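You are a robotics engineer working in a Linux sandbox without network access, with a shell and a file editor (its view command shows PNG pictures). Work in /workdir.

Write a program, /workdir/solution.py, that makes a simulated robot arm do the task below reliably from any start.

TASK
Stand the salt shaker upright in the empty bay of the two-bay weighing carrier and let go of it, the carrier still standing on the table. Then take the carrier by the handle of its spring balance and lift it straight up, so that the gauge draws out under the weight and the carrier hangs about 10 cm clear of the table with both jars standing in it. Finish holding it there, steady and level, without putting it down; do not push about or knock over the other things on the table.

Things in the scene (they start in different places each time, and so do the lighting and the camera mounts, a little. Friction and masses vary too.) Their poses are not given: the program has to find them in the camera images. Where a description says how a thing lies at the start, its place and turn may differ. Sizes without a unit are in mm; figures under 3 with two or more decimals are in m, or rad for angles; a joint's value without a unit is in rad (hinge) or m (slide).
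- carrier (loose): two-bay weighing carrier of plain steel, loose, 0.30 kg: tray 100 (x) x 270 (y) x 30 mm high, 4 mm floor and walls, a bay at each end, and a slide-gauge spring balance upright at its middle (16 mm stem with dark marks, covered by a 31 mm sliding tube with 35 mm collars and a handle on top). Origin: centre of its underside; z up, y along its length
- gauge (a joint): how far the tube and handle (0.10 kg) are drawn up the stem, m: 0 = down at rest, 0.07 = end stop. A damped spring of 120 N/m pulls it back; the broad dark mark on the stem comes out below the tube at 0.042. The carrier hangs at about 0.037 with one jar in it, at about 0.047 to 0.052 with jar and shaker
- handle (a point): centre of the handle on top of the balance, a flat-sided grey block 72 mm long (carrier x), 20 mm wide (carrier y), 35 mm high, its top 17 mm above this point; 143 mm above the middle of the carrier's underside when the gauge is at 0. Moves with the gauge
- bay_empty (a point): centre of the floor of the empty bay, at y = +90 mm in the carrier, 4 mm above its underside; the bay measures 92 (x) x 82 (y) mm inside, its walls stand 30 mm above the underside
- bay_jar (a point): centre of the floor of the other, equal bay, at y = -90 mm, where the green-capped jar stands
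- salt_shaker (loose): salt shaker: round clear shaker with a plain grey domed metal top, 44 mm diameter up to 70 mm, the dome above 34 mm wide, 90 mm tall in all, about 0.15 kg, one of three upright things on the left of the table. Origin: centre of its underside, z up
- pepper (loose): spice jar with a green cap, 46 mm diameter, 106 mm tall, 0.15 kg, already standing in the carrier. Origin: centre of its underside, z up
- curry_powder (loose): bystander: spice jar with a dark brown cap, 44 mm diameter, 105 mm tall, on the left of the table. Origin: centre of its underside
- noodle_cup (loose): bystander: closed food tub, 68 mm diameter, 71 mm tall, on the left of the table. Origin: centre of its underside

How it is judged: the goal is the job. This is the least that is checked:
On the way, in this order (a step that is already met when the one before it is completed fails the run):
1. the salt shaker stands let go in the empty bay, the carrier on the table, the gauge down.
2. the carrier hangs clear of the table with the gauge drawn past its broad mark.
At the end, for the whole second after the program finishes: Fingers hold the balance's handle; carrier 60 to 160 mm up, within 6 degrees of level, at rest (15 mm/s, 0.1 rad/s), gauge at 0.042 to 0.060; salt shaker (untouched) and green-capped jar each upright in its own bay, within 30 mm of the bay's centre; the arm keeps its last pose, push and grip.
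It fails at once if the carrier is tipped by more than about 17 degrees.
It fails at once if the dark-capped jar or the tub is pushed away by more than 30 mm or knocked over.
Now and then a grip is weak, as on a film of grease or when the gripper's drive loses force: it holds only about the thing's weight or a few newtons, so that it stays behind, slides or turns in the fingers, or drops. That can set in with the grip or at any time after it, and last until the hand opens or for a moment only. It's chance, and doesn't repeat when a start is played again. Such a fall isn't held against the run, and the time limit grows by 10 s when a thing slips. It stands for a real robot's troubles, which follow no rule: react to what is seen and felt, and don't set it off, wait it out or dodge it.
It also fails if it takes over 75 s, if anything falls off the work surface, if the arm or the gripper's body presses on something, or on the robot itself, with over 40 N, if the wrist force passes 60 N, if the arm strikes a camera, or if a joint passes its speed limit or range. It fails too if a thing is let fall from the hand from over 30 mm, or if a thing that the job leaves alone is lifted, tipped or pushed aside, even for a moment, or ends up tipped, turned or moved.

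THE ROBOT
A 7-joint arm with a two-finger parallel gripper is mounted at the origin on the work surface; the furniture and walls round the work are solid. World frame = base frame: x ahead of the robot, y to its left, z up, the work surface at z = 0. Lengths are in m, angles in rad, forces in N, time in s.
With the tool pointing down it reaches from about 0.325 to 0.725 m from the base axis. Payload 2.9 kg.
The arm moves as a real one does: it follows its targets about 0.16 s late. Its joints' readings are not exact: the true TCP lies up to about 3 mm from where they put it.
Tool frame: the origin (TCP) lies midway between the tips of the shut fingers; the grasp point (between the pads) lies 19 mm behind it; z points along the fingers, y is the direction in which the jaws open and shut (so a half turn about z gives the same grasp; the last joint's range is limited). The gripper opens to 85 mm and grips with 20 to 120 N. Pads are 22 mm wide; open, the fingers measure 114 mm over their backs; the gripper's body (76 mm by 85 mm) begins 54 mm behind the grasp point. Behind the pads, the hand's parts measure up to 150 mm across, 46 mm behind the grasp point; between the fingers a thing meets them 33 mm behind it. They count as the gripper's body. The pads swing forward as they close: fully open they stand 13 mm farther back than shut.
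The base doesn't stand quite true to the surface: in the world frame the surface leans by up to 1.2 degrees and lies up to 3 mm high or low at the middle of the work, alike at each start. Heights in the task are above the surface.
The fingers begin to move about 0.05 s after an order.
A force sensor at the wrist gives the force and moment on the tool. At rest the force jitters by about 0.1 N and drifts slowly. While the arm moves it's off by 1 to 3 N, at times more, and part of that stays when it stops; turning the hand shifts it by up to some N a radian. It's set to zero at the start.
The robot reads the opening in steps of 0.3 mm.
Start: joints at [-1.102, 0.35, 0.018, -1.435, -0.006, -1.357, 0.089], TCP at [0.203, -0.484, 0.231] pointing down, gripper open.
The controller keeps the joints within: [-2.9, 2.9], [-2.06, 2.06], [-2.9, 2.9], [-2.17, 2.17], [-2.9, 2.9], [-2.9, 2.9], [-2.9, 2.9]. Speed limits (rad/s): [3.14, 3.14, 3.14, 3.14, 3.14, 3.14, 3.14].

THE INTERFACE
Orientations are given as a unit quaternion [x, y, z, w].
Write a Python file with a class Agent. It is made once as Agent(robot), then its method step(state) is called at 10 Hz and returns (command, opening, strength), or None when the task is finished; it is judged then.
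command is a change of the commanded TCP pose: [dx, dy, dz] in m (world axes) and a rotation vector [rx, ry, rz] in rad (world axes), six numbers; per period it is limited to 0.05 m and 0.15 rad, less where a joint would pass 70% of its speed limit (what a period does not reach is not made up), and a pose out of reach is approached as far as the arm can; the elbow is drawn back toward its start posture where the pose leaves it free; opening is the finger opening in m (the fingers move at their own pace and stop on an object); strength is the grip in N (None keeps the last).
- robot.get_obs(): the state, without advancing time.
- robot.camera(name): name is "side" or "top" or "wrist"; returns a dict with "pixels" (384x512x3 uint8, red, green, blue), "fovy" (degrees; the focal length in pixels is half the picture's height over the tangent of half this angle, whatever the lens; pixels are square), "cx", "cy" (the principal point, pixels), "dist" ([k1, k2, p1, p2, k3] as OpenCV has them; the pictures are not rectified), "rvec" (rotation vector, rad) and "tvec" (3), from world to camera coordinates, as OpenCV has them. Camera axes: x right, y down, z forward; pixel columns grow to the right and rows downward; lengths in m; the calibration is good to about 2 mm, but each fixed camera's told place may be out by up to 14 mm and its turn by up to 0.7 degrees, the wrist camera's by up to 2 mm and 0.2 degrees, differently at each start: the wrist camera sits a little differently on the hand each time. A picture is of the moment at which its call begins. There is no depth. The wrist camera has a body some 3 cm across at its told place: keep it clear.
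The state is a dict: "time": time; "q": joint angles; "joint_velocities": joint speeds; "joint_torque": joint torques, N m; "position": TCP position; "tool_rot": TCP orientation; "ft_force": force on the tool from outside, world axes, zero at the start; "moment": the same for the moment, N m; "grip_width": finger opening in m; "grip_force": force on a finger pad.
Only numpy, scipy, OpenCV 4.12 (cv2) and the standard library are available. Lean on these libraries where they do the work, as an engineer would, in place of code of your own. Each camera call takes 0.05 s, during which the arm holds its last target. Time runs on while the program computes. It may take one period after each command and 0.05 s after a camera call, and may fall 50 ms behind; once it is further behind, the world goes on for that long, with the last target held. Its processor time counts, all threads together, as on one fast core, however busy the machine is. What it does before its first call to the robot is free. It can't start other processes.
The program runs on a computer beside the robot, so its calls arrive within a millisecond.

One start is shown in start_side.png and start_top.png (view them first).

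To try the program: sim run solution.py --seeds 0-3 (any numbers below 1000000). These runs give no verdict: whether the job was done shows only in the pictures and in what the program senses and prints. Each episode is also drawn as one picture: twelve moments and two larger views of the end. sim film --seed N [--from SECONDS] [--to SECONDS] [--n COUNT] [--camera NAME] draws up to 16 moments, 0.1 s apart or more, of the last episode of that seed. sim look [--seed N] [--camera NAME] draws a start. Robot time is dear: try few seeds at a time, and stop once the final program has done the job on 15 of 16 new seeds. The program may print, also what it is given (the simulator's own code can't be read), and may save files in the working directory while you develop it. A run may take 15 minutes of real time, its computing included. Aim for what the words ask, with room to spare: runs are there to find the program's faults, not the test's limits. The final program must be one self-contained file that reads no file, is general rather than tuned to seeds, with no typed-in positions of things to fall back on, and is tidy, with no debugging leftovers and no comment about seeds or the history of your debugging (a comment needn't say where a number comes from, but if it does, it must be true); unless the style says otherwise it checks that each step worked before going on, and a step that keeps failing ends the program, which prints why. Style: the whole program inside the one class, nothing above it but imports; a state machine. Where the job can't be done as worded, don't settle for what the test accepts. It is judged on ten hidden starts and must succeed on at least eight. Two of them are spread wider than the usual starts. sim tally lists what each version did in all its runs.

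View /workdir/start_side.png

View /workdir/start_top.png

```bash
cd /workdir; ls -la; sim --help; nproc; python3 -c "import cv2,scipy,numpy;print(cv2.__version__,scipy.__version__,numpy.__version__)"
```

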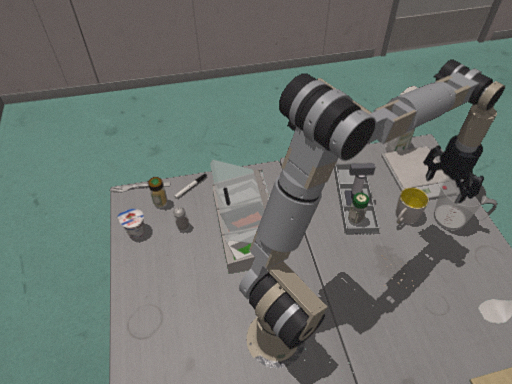

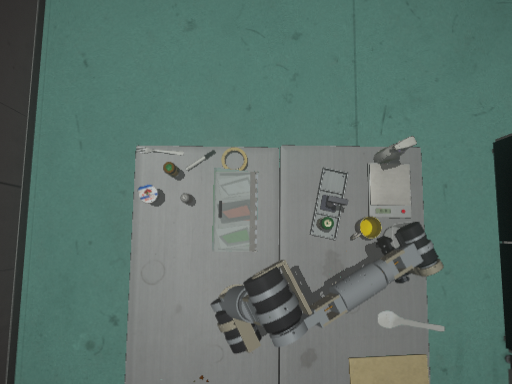

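```text
total 552
drwxr-xr-x  3 agent agent   4096 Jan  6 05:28 .
drwxr-xr-x 23 root  root    4096 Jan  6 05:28 ..
drwxr-xr-x  2 agent agent   4096 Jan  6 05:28 pics
-rw-r--r--  1 agent agent 330618 Jan  1  1970 start_side.png
-rw-r--r--  1 agent agent 220123 Jan  1  1970 start_top.png
usage: sim [-h] {run,look,film,tally} ...

positional arguments:
  {run,look,film,tally}

options:
  -h, --help            show this help message and exit
4
4.12.0 1.16.1 2.3.5
```

```bash
cd /workdir; for c in run look film tally; do sim $c --help; done; ls pics; for s in 1 2 3 4 5 6; do sim look --seed $s; done
```

```text
usage: sim run [-h] [--seeds SEEDS] [--film] program

positional arguments:
  program

options:
  -h, --help     show this help message and exit
  --seeds SEEDS
  --film
usage: sim look [-h] [--seed SEED] [--camera CAMERA]

options:
  -h, --help       show this help message and exit
  --seed SEED
  --camera CAMERA
usage: sim film [-h] [--seed SEED] [--from START] [--to STOP] [--n N]
                [--camera CAMERA]

options:
  -h, --help       show this help message and exit
  --seed SEED
  --from START
  --to STOP
  --n N
  --camera CAMERA
usage: sim tally [-h] [program]

positional arguments:
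  program

options:
  -h, --help  show this help message and exit
picture: /workdir/pics/look_1.png
picture: /workdir/pics/look_2.png
picture: /workdir/pics/look_3.png
picture: /workdir/pics/look_4.png
picture: /workdir/pics/look_5.png
picture: /workdir/pics/look_6.png
```

```bash
cd /workdir; python3 -c "
import cv2
for i in range(1,7): print(cv2.imread(f'pics/look_{i}.png').shape)"
```

View /workdir/pics/look_1.png

```text
(384, 512, 3)
(384, 512, 3)
(384, 512, 3)
(384, 512, 3)
(384, 512, 3)
(384, 512, 3)
```

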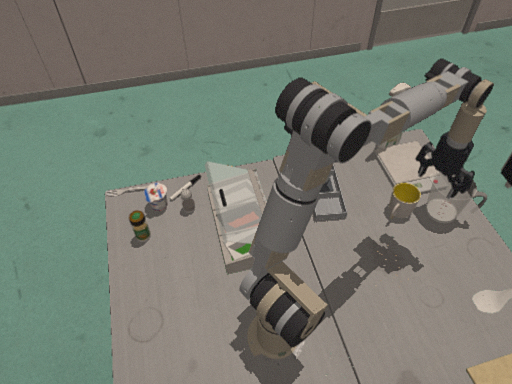

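```bash
cd /workdir; for s in 1 2 3 4 5 6 7 8 9 10 11 12; do sim look --seed $s --camera top; done; ls pics; sim look --seed 1 --camera wrist
```

```text
picture: /workdir/pics/look_7.png
picture: /workdir/pics/look_8.png
picture: /workdir/pics/look_9.png
picture: /workdir/pics/look_10.png
picture: /workdir/pics/look_11.png
picture: /workdir/pics/look_12.png
picture: /workdir/pics/look_13.png
picture: /workdir/pics/look_14.png
picture: /workdir/pics/look_15.png
picture: /workdir/pics/look_16.png
picture: /workdir/pics/look_17.png
picture: /workdir/pics/look_18.png
look_1.png
look_10.png
look_11.png
look_12.png
look_13.png
look_14.png
look_15.png
look_16.png
look_17.png
look_18.png
look_2.png
look_3.png
look_4.png
look_5.png
look_6.png
look_7.png
look_8.png
look_9.png
picture: /workdir/pics/look_19.png
```

```bash
cd /workdir; python3 -c "
import cv2,numpy as np
ims=[cv2.resize(cv2.imread(f'pics/look_{i}.png')[120:290,110:450],None,fx=1.8,fy=1.8,interpolation=cv2.INTER_CUBIC) for i in range(7,19)]
cv2.imwrite('m.png',np.vstack([np.hstack(ims[i:i+3]) for i in range(0,12,3)]))"
```

View /workdir/m.png

View /workdir/pics/look_19.png

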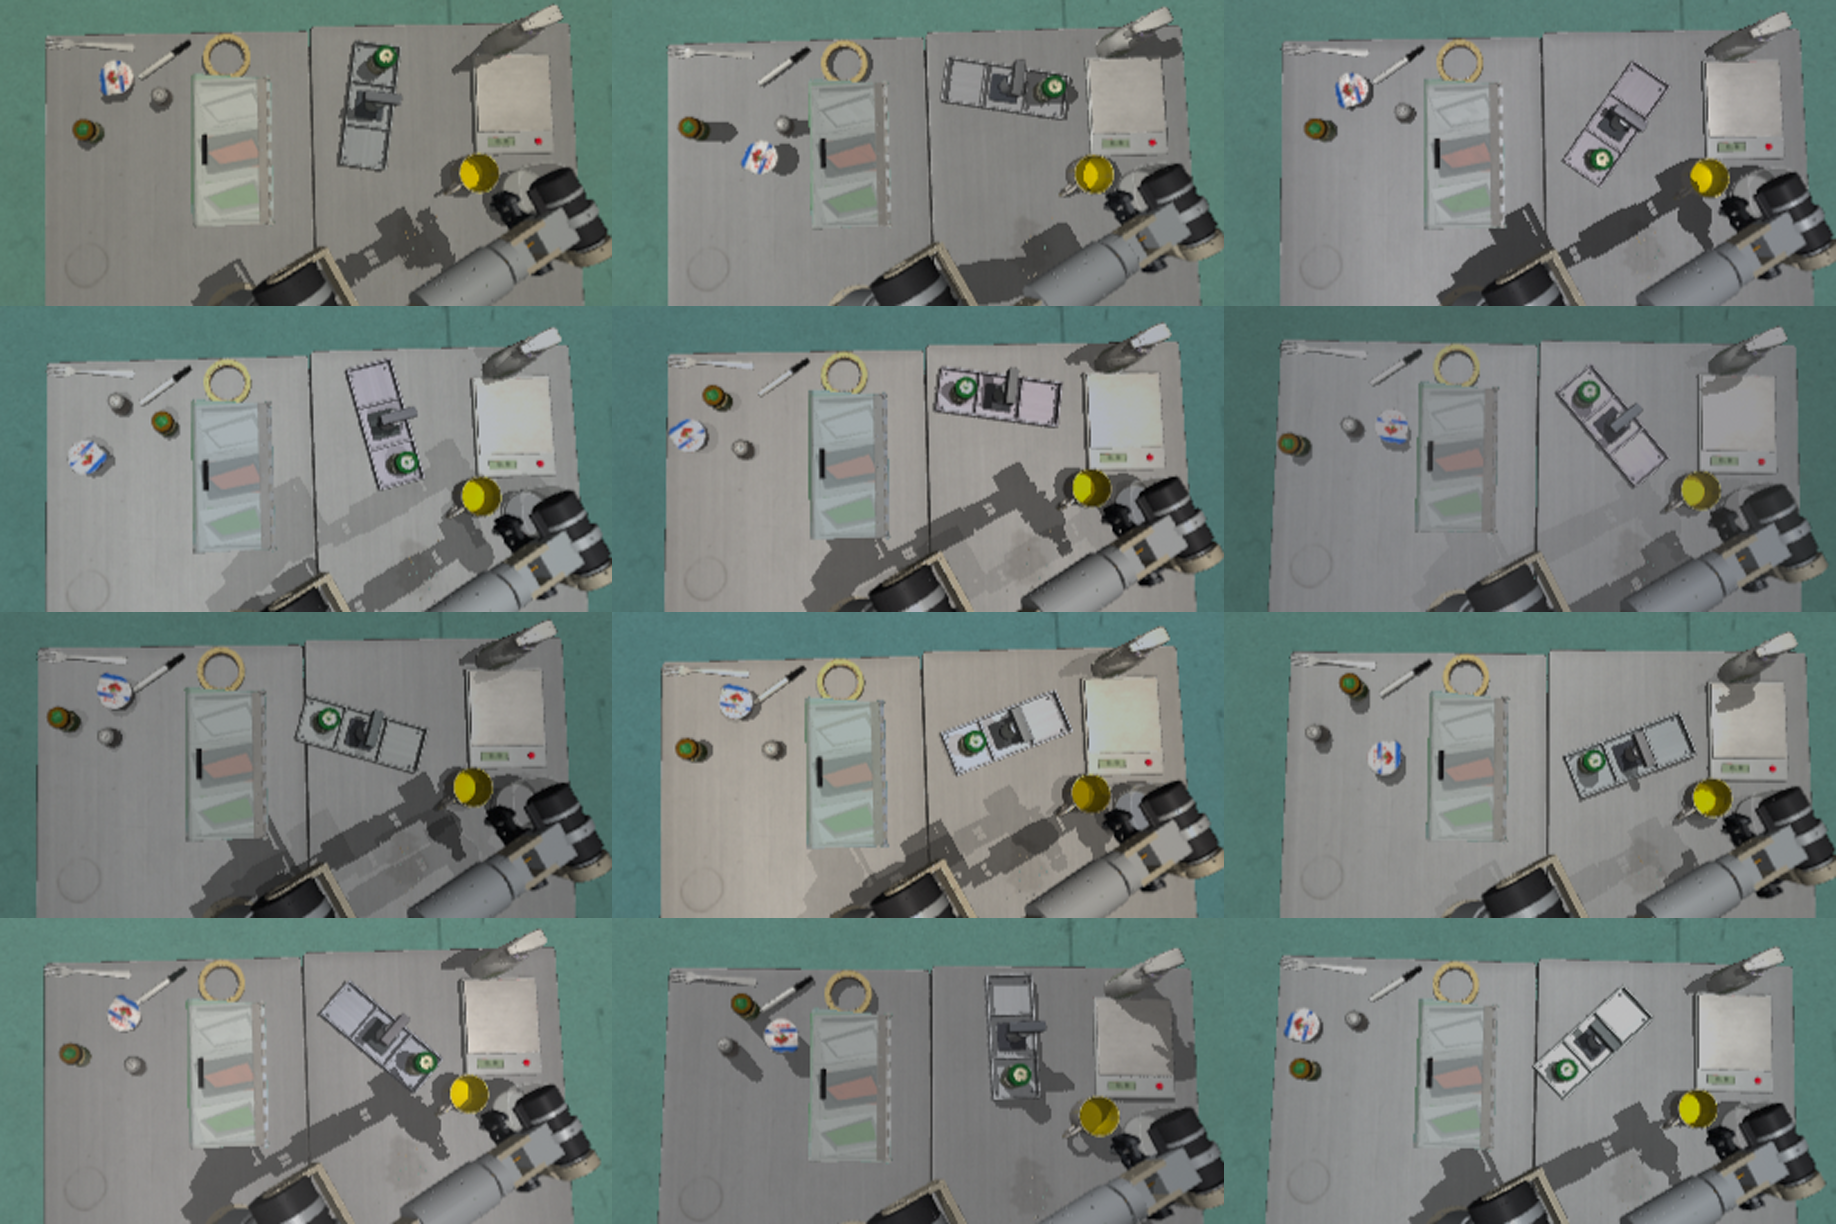

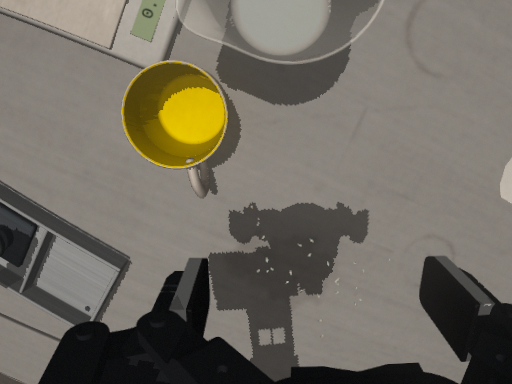

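```bash
cd /workdir; mkdir -p d; cat > probe0.py <<'E'
import numpy as np, cv2, pickle
from scipy.spatial.transform import Rotation as R
class Agent:
    def __init__(s, robot):
        s.r=robot
    def step(s, st):
        np.set_printoptions(precision=4,suppress=True)
        print(st)
        Rt=R.from_quat(st['tool_rot']).as_matrix(); print(Rt)
        for n in ('side','top','wrist'):
            c=s.r.camera(n)
            print(n,{k:v for k,v in c.items() if k!='pixels'})
            Rc=R.from_rotvec(np.ravel(c['rvec'])).as_matrix(); p=-Rc.T@np.ravel(c['tvec'])
            print('pos',p); print(Rc.T)
            if n=='wrist': print('in tool',Rt.T@(p-st['position'])); print(Rt.T@Rc.T)
        return None
E
sim run probe0.py --seeds 0
```

```text
seed 0: ran (1.45 s)
  peaks (forces smoothed over 0.04 s; joint_speed as a share of its limit): {'wrist_N': 0.32, 'joint_speed': 0.0}
  printed:
    {'time': 0.0, 'q': array([-1.1064,  0.3547,  0.0221, -1.4348, -0.0064, -1.3568,  0.091 ]), 'joint_velocities': array([-0.0019, -0.0007, -0.0012,  0.0004,  0.0001,  0.0015,  0.0004]), 'joint_torque': array([  0.3674, -23.2865,  -1.2552,  17.2848,  -2.0285,  -0.0312,
             0.015 ]), 'position': array([ 0.2033, -0.4844,  0.2285]), 'tool_rot': array([ 0.8323, -0.5544, -0.0017, -0.0017]), 'ft_force': array([0., 0., 0.]), 'moment': array([-0.0035, -0.0023, -0.0052]), 'grip_force': 0.0, 'grip_width': 0.085536}
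    [[ 0.3853 -0.9228 -0.0009]
     [-0.9228 -0.3853  0.0048]
     [-0.0047 -0.001  -1.    ]]
    side {'fovy': 46.98117907033573, 'cx': 257.4140081415164, 'cy': 192.2289635002038, 'dist': array([0.0395, 0.    , 0.    , 0.    , 0.    ]), 'rvec': array([ 1.6112, -2.0585,  0.731 ]), 'tvec': array([0.0528, 0.3728, 1.1417])}
    pos [-0.416   0.1456  1.1185]
    [[-0.2371 -0.7483  0.6196]
     [-0.9714  0.1885 -0.1442]
     [-0.0089 -0.6361 -0.7716]]
    top {'fovy': 55.88767795356139, 'cx': 252.60924709827498, 'cy': 191.19033387350657, 'dist': array([-0.0088,  0.    ,  0.    ,  0.    ,  0.    ]), 'rvec': array([ 2.1817, -2.188 ,  0.0858]), 'tvec': array([-0.0175,  0.4383,  1.3942])}
    pos [ 0.3326 -0.0137  1.4231]
    [[-0.003  -0.9972  0.0749]
     [-1.      0.0027 -0.0036]
     [ 0.0034 -0.0749 -0.9972]]
    wrist {'fovy': 54.884990107336016, 'cx': 258.26407186597044, 'cy': 193.26970842461475, 'dist': array([-0.119,  0.   ,  0.   ,  0.   ,  0.   ]), 'rvec': array([-0.6021,  2.9924,  0.4434]), 'tvec': array([0.0257, 0.4668, 0.5294])}
    pos [ 0.2556 -0.5437  0.3714]
    [[-0.9222 -0.3703 -0.1116]
     [-0.3867  0.8825  0.2676]
     [-0.0006  0.2899 -0.9571]]
    in tool [ 0.0742 -0.0256 -0.1433]
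    [[ 0.0015 -0.9584 -0.2853]
     [ 1.      0.0013  0.0008]
     [-0.0004 -0.2853  0.9584]]
1 run
```

```bash
cd /workdir; cat > probe1.py <<'E'
import numpy as np, cv2, pickle, time
from scipy.spatial.transform import Rotation as R
class Agent:
    def __init__(s, robot):
        s.r=robot; s.g=s.main(); s.log=[]; s.shots=[]
    def step(s, st):
        s.st=st; s.log.append(st)
        return next(s.g,None)
    def down(s,yaw): return R.from_euler('z',yaw)*R.from_euler('x',np.pi)
    def go(s,p,yaw,v=0.3):
        p=np.array(p,float); p0=s.st['position'].copy(); r0=R.from_quat(s.st['tool_rot'])
        dr=(s.down(yaw)*r0.inv()).as_rotvec()
        n=int(max(np.linalg.norm(p-p0)/v,np.linalg.norm(dr)/1.0,0.4)*15)
        u=np.linspace(0,1,n+1); u=u*u*(3-2*u)
        for d in np.diff(u): yield (np.r_[d*(p-p0),d*dr],0.085,40)
        for i in range(5):
            yield (np.zeros(6),0.085,40)
        print(round(s.st['time'],1),p,np.round((s.st['position']-p)*1e3,1),np.round(s.st['q'],2),np.round(s.st['ft_force'],2),np.round((s.down(yaw)*R.from_quat(s.st['tool_rot']).inv()).as_rotvec(),4))
    def shot(s,n):
        c=s.r.camera(n); c['name']=n; c['st']=s.r.get_obs(); s.shots.append(c)
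    def main(s):
        s.shot('top'); s.shot('side')
        for p,y in [((.25,-.42,.33),-1.1),((.5,-.2,.33),-.4),((.45,-.2,.25),-.4),((.55,-.15,.25),0.6),((.5,.1,.30),0.2),((.48,.32,.33),.6),((.5,.35,.22),.6),((.48,.28,.16),.6),((.52,.40,.16),-.4),((.35,.0,.25),0)]:
            yield from s.go(p,y); s.shot('wrist')
        s.shot('top'); s.shot('side')
        k=int(s.shots[0]['fovy']*1e4)
        pickle.dump((s.shots,s.log),open(f'/workdir/d/p1_{k}.pkl','wb')); print(k)
E
sim run probe1.py --seeds 0-2
```

```text
seed 0: ran (18.4 s)
  peaks (forces smoothed over 0.04 s; joint_speed as a share of its limit): {'wrist_N': 2.56, 'joint_speed': 0.36}
  printed:
    1.2 [ 0.25 -0.42  0.33] [-2.4 -1.1  2.2] [-1.    0.23  0.06 -1.33 -0.02 -1.58  0.17] [ 0.14  0.21 -0.18] [0.0039 0.0002 0.0036]
    3.4 [ 0.5  -0.2   0.33] [ 0.6 -3.   0.8] [-0.49  0.33  0.27 -1.2  -0.09 -1.62  0.17] [-0.28 -0.07  0.03] [0.0039 0.0001 0.0018]
    4.5 [ 0.45 -0.2   0.25] [ 2.3  4.6 -0.2] [-0.43  0.25  0.14 -1.52 -0.03 -1.38  0.1 ] [-0.03  0.1  -0.24] [-0.0044  0.0006 -0.0082]
    6.5 [ 0.55 -0.15  0.25] [-0.6 -1.3  0.2] [-0.35  0.41  0.24 -1.29 -0.1  -1.45 -0.72] [-0.34 -0.59  0.06] [ 0.0036  0.0006 -0.0009]
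    8.3 [0.5 0.1 0.3] [ 0.2  1.6 -0.7] [ 0.15  0.27  0.18 -1.37 -0.04 -1.51  0.13] [-0.27 -0.18  0.04] [-0.0035  0.0009  0.0029]
    9.9 [0.48 0.32 0.33] [ 0.8 -1.2  0.8] [ 0.49  0.42  0.29 -1.07 -0.12 -1.66  0.14] [-0.41 -0.45  0.3 ] [ 0.002   0.0035 -0.0012]
    11.1 [0.5  0.35 0.22] [-0.8  0.7  0.2] [ 0.56  0.53  0.21 -1.19 -0.1  -1.43  0.15] [-0.41 -0.49 -0.16] [-0.0023 -0.0026  0.0001]
    12.2 [0.48 0.28 0.16] [ 0.5 -0.6 -0.9] [ 0.53  0.45  0.11 -1.48 -0.05 -1.22  0.05] [-0.33  0.05 -0.01] [ 0.0002 -0.0009  0.0014]
    14.2 [0.52 0.4  0.16] [-1.4  1.6  0.7] [ 0.72  0.71  0.02 -1.06 -0.01 -1.37  1.13] [-0.22  0.26  0.02] [-0.0008  0.0004 -0.0029]
    16.9 [0.35 0.   0.25] [ 1.  -1.2 -0.3] [ 0.34 -0.03 -0.21 -1.84 -0.01 -1.34  0.14] [-0.15 -0.19 -0.12] [0.0009 0.0007 0.0011]
    558876
seed 1: ran (18.4 s)
  peaks (forces smoothed over 0.04 s; joint_speed as a share of its limit): {'wrist_N': 2.57, 'joint_speed': 0.36}
  printed:
    1.2 [ 0.25 -0.42  0.33] [-2.5 -1.1  2.3] [-1.    0.23  0.06 -1.33 -0.02 -1.58  0.17] [0.13 0.21 0.09] [0.0039 0.0002 0.0038]
    3.4 [ 0.5  -0.2   0.33] [ 0.6 -3.   0.8] [-0.49  0.33  0.27 -1.2  -0.09 -1.62  0.17] [ 0.13  0.24 -0.07] [0.0039 0.0001 0.0017]
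    4.5 [ 0.45 -0.2   0.25] [ 2.3  4.6 -0.2] [-0.43  0.25  0.14 -1.52 -0.03 -1.38  0.1 ] [0.36 0.47 0.07] [-0.0044  0.0005 -0.0081]
    6.5 [ 0.55 -0.15  0.25] [-0.6 -1.2  0.2] [-0.35  0.41  0.24 -1.29 -0.1  -1.45 -0.72] [0.14 0.33 0.04] [ 0.0035  0.0006 -0.0009]
    8.3 [0.5 0.1 0.3] [ 0.2  1.5 -0.7] [ 0.15  0.27  0.18 -1.37 -0.04 -1.51  0.13] [0.24 0.69 0.28] [-0.0034  0.0009  0.003 ]
    9.9 [0.48 0.32 0.33] [ 0.8 -1.2  0.8] [ 0.49  0.42  0.29 -1.07 -0.12 -1.66  0.14] [ 0.01  0.61 -0.1 ] [ 0.002   0.0035 -0.0013]
    11.1 [0.5  0.35 0.22] [-0.7  0.7  0.2] [ 0.56  0.53  0.21 -1.19 -0.1  -1.43  0.15] [0.48 0.78 0.08] [-0.0023 -0.0026  0.0002]
    12.2 [0.48 0.28 0.16] [ 0.5 -0.6 -0.9] [ 0.53  0.45  0.11 -1.48 -0.05 -1.22  0.05] [0.38 0.81 0.14] [ 0.0002 -0.001   0.0013]
    14.2 [0.52 0.4  0.16] [-1.4  1.6  0.7] [ 0.72  0.71  0.02 -1.06 -0.01 -1.37  1.13] [0.63 0.49 0.19] [-0.0008  0.0005 -0.003 ]
    16.9 [0.35 0.   0.25] [ 1.  -1.2 -0.3] [ 0.34 -0.03 -0.21 -1.84 -0.01 -1.34  0.14] [0.23 0.46 0.16] [0.0009 0.0006 0.0011]
    558876
seed 2: ran (18.4 s)
  peaks (forces smoothed over 0.04 s; joint_speed as a share of its limit): {'wrist_N': 2.56, 'joint_speed': 0.36}
  printed:
    1.2 [ 0.25 -0.42  0.33] [-2.5 -1.1  2.2] [-1.    0.23  0.06 -1.33 -0.02 -1.58  0.17] [-0.23 -0.32  0.23] [0.0038 0.0002 0.0037]
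    3.4 [ 0.5  -0.2   0.33] [ 0.6 -3.   0.8] [-0.49  0.33  0.27 -1.2  -0.09 -1.62  0.17] [ 0.69 -0.24  0.28] [0.0039 0.0002 0.0017]
    4.5 [ 0.45 -0.2   0.25] [ 2.3  4.6 -0.2] [-0.43  0.25  0.14 -1.52 -0.03 -1.38  0.1 ] [0.55 0.36 0.38] [-0.0043  0.0005 -0.0082]
    6.5 [ 0.55 -0.15  0.25] [-0.6 -1.3  0.2] [-0.35  0.41  0.24 -1.29 -0.1  -1.45 -0.72] [ 0.25 -0.48  0.23] [ 0.0035  0.0006 -0.0008]
    8.3 [0.5 0.1 0.3] [ 0.2  1.6 -0.6] [ 0.15  0.27  0.18 -1.37 -0.04 -1.51  0.13] [0.12 0.26 0.06] [-0.0035  0.001   0.0029]
    9.9 [0.48 0.32 0.33] [ 0.8 -1.2  0.8] [ 0.49  0.42  0.29 -1.07 -0.12 -1.66  0.14] [ 0.08  0.04 -0.28] [ 0.0021  0.0035 -0.0013]
    11.1 [0.5  0.35 0.22] [-0.7  0.7  0.1] [ 0.56  0.53  0.21 -1.19 -0.1  -1.43  0.15] [ 0.12 -0.04  0.04] [-0.0023 -0.0027  0.0002]
    12.2 [0.48 0.28 0.16] [ 0.5 -0.7 -0.9] [ 0.53  0.45  0.11 -1.48 -0.05 -1.22  0.05] [ 0.62 -0.05 -0.13] [ 0.0002 -0.001   0.0014]
    14.2 [0.52 0.4  0.16] [-1.5  1.6  0.7] [ 0.72  0.71  0.02 -1.06 -0.01 -1.37  1.13] [ 0.37 -0.08 -0.02] [-0.0008  0.0005 -0.003 ]
    16.9 [0.35 0.   0.25] [ 1.  -1.2 -0.3] [ 0.34 -0.03 -0.21 -1.84 -0.01 -1.34  0.14] [ 0.23 -0.13  0.  ] [0.0009 0.0007 0.0011]
    558876
seed 0 drawn, picture: /workdir/pics/film_4_0.png
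seed 1 drawn, picture: /workdir/pics/film_4_1.png
seed 2 drawn, picture: /workdir/pics/film_4_2.png
3 run
```

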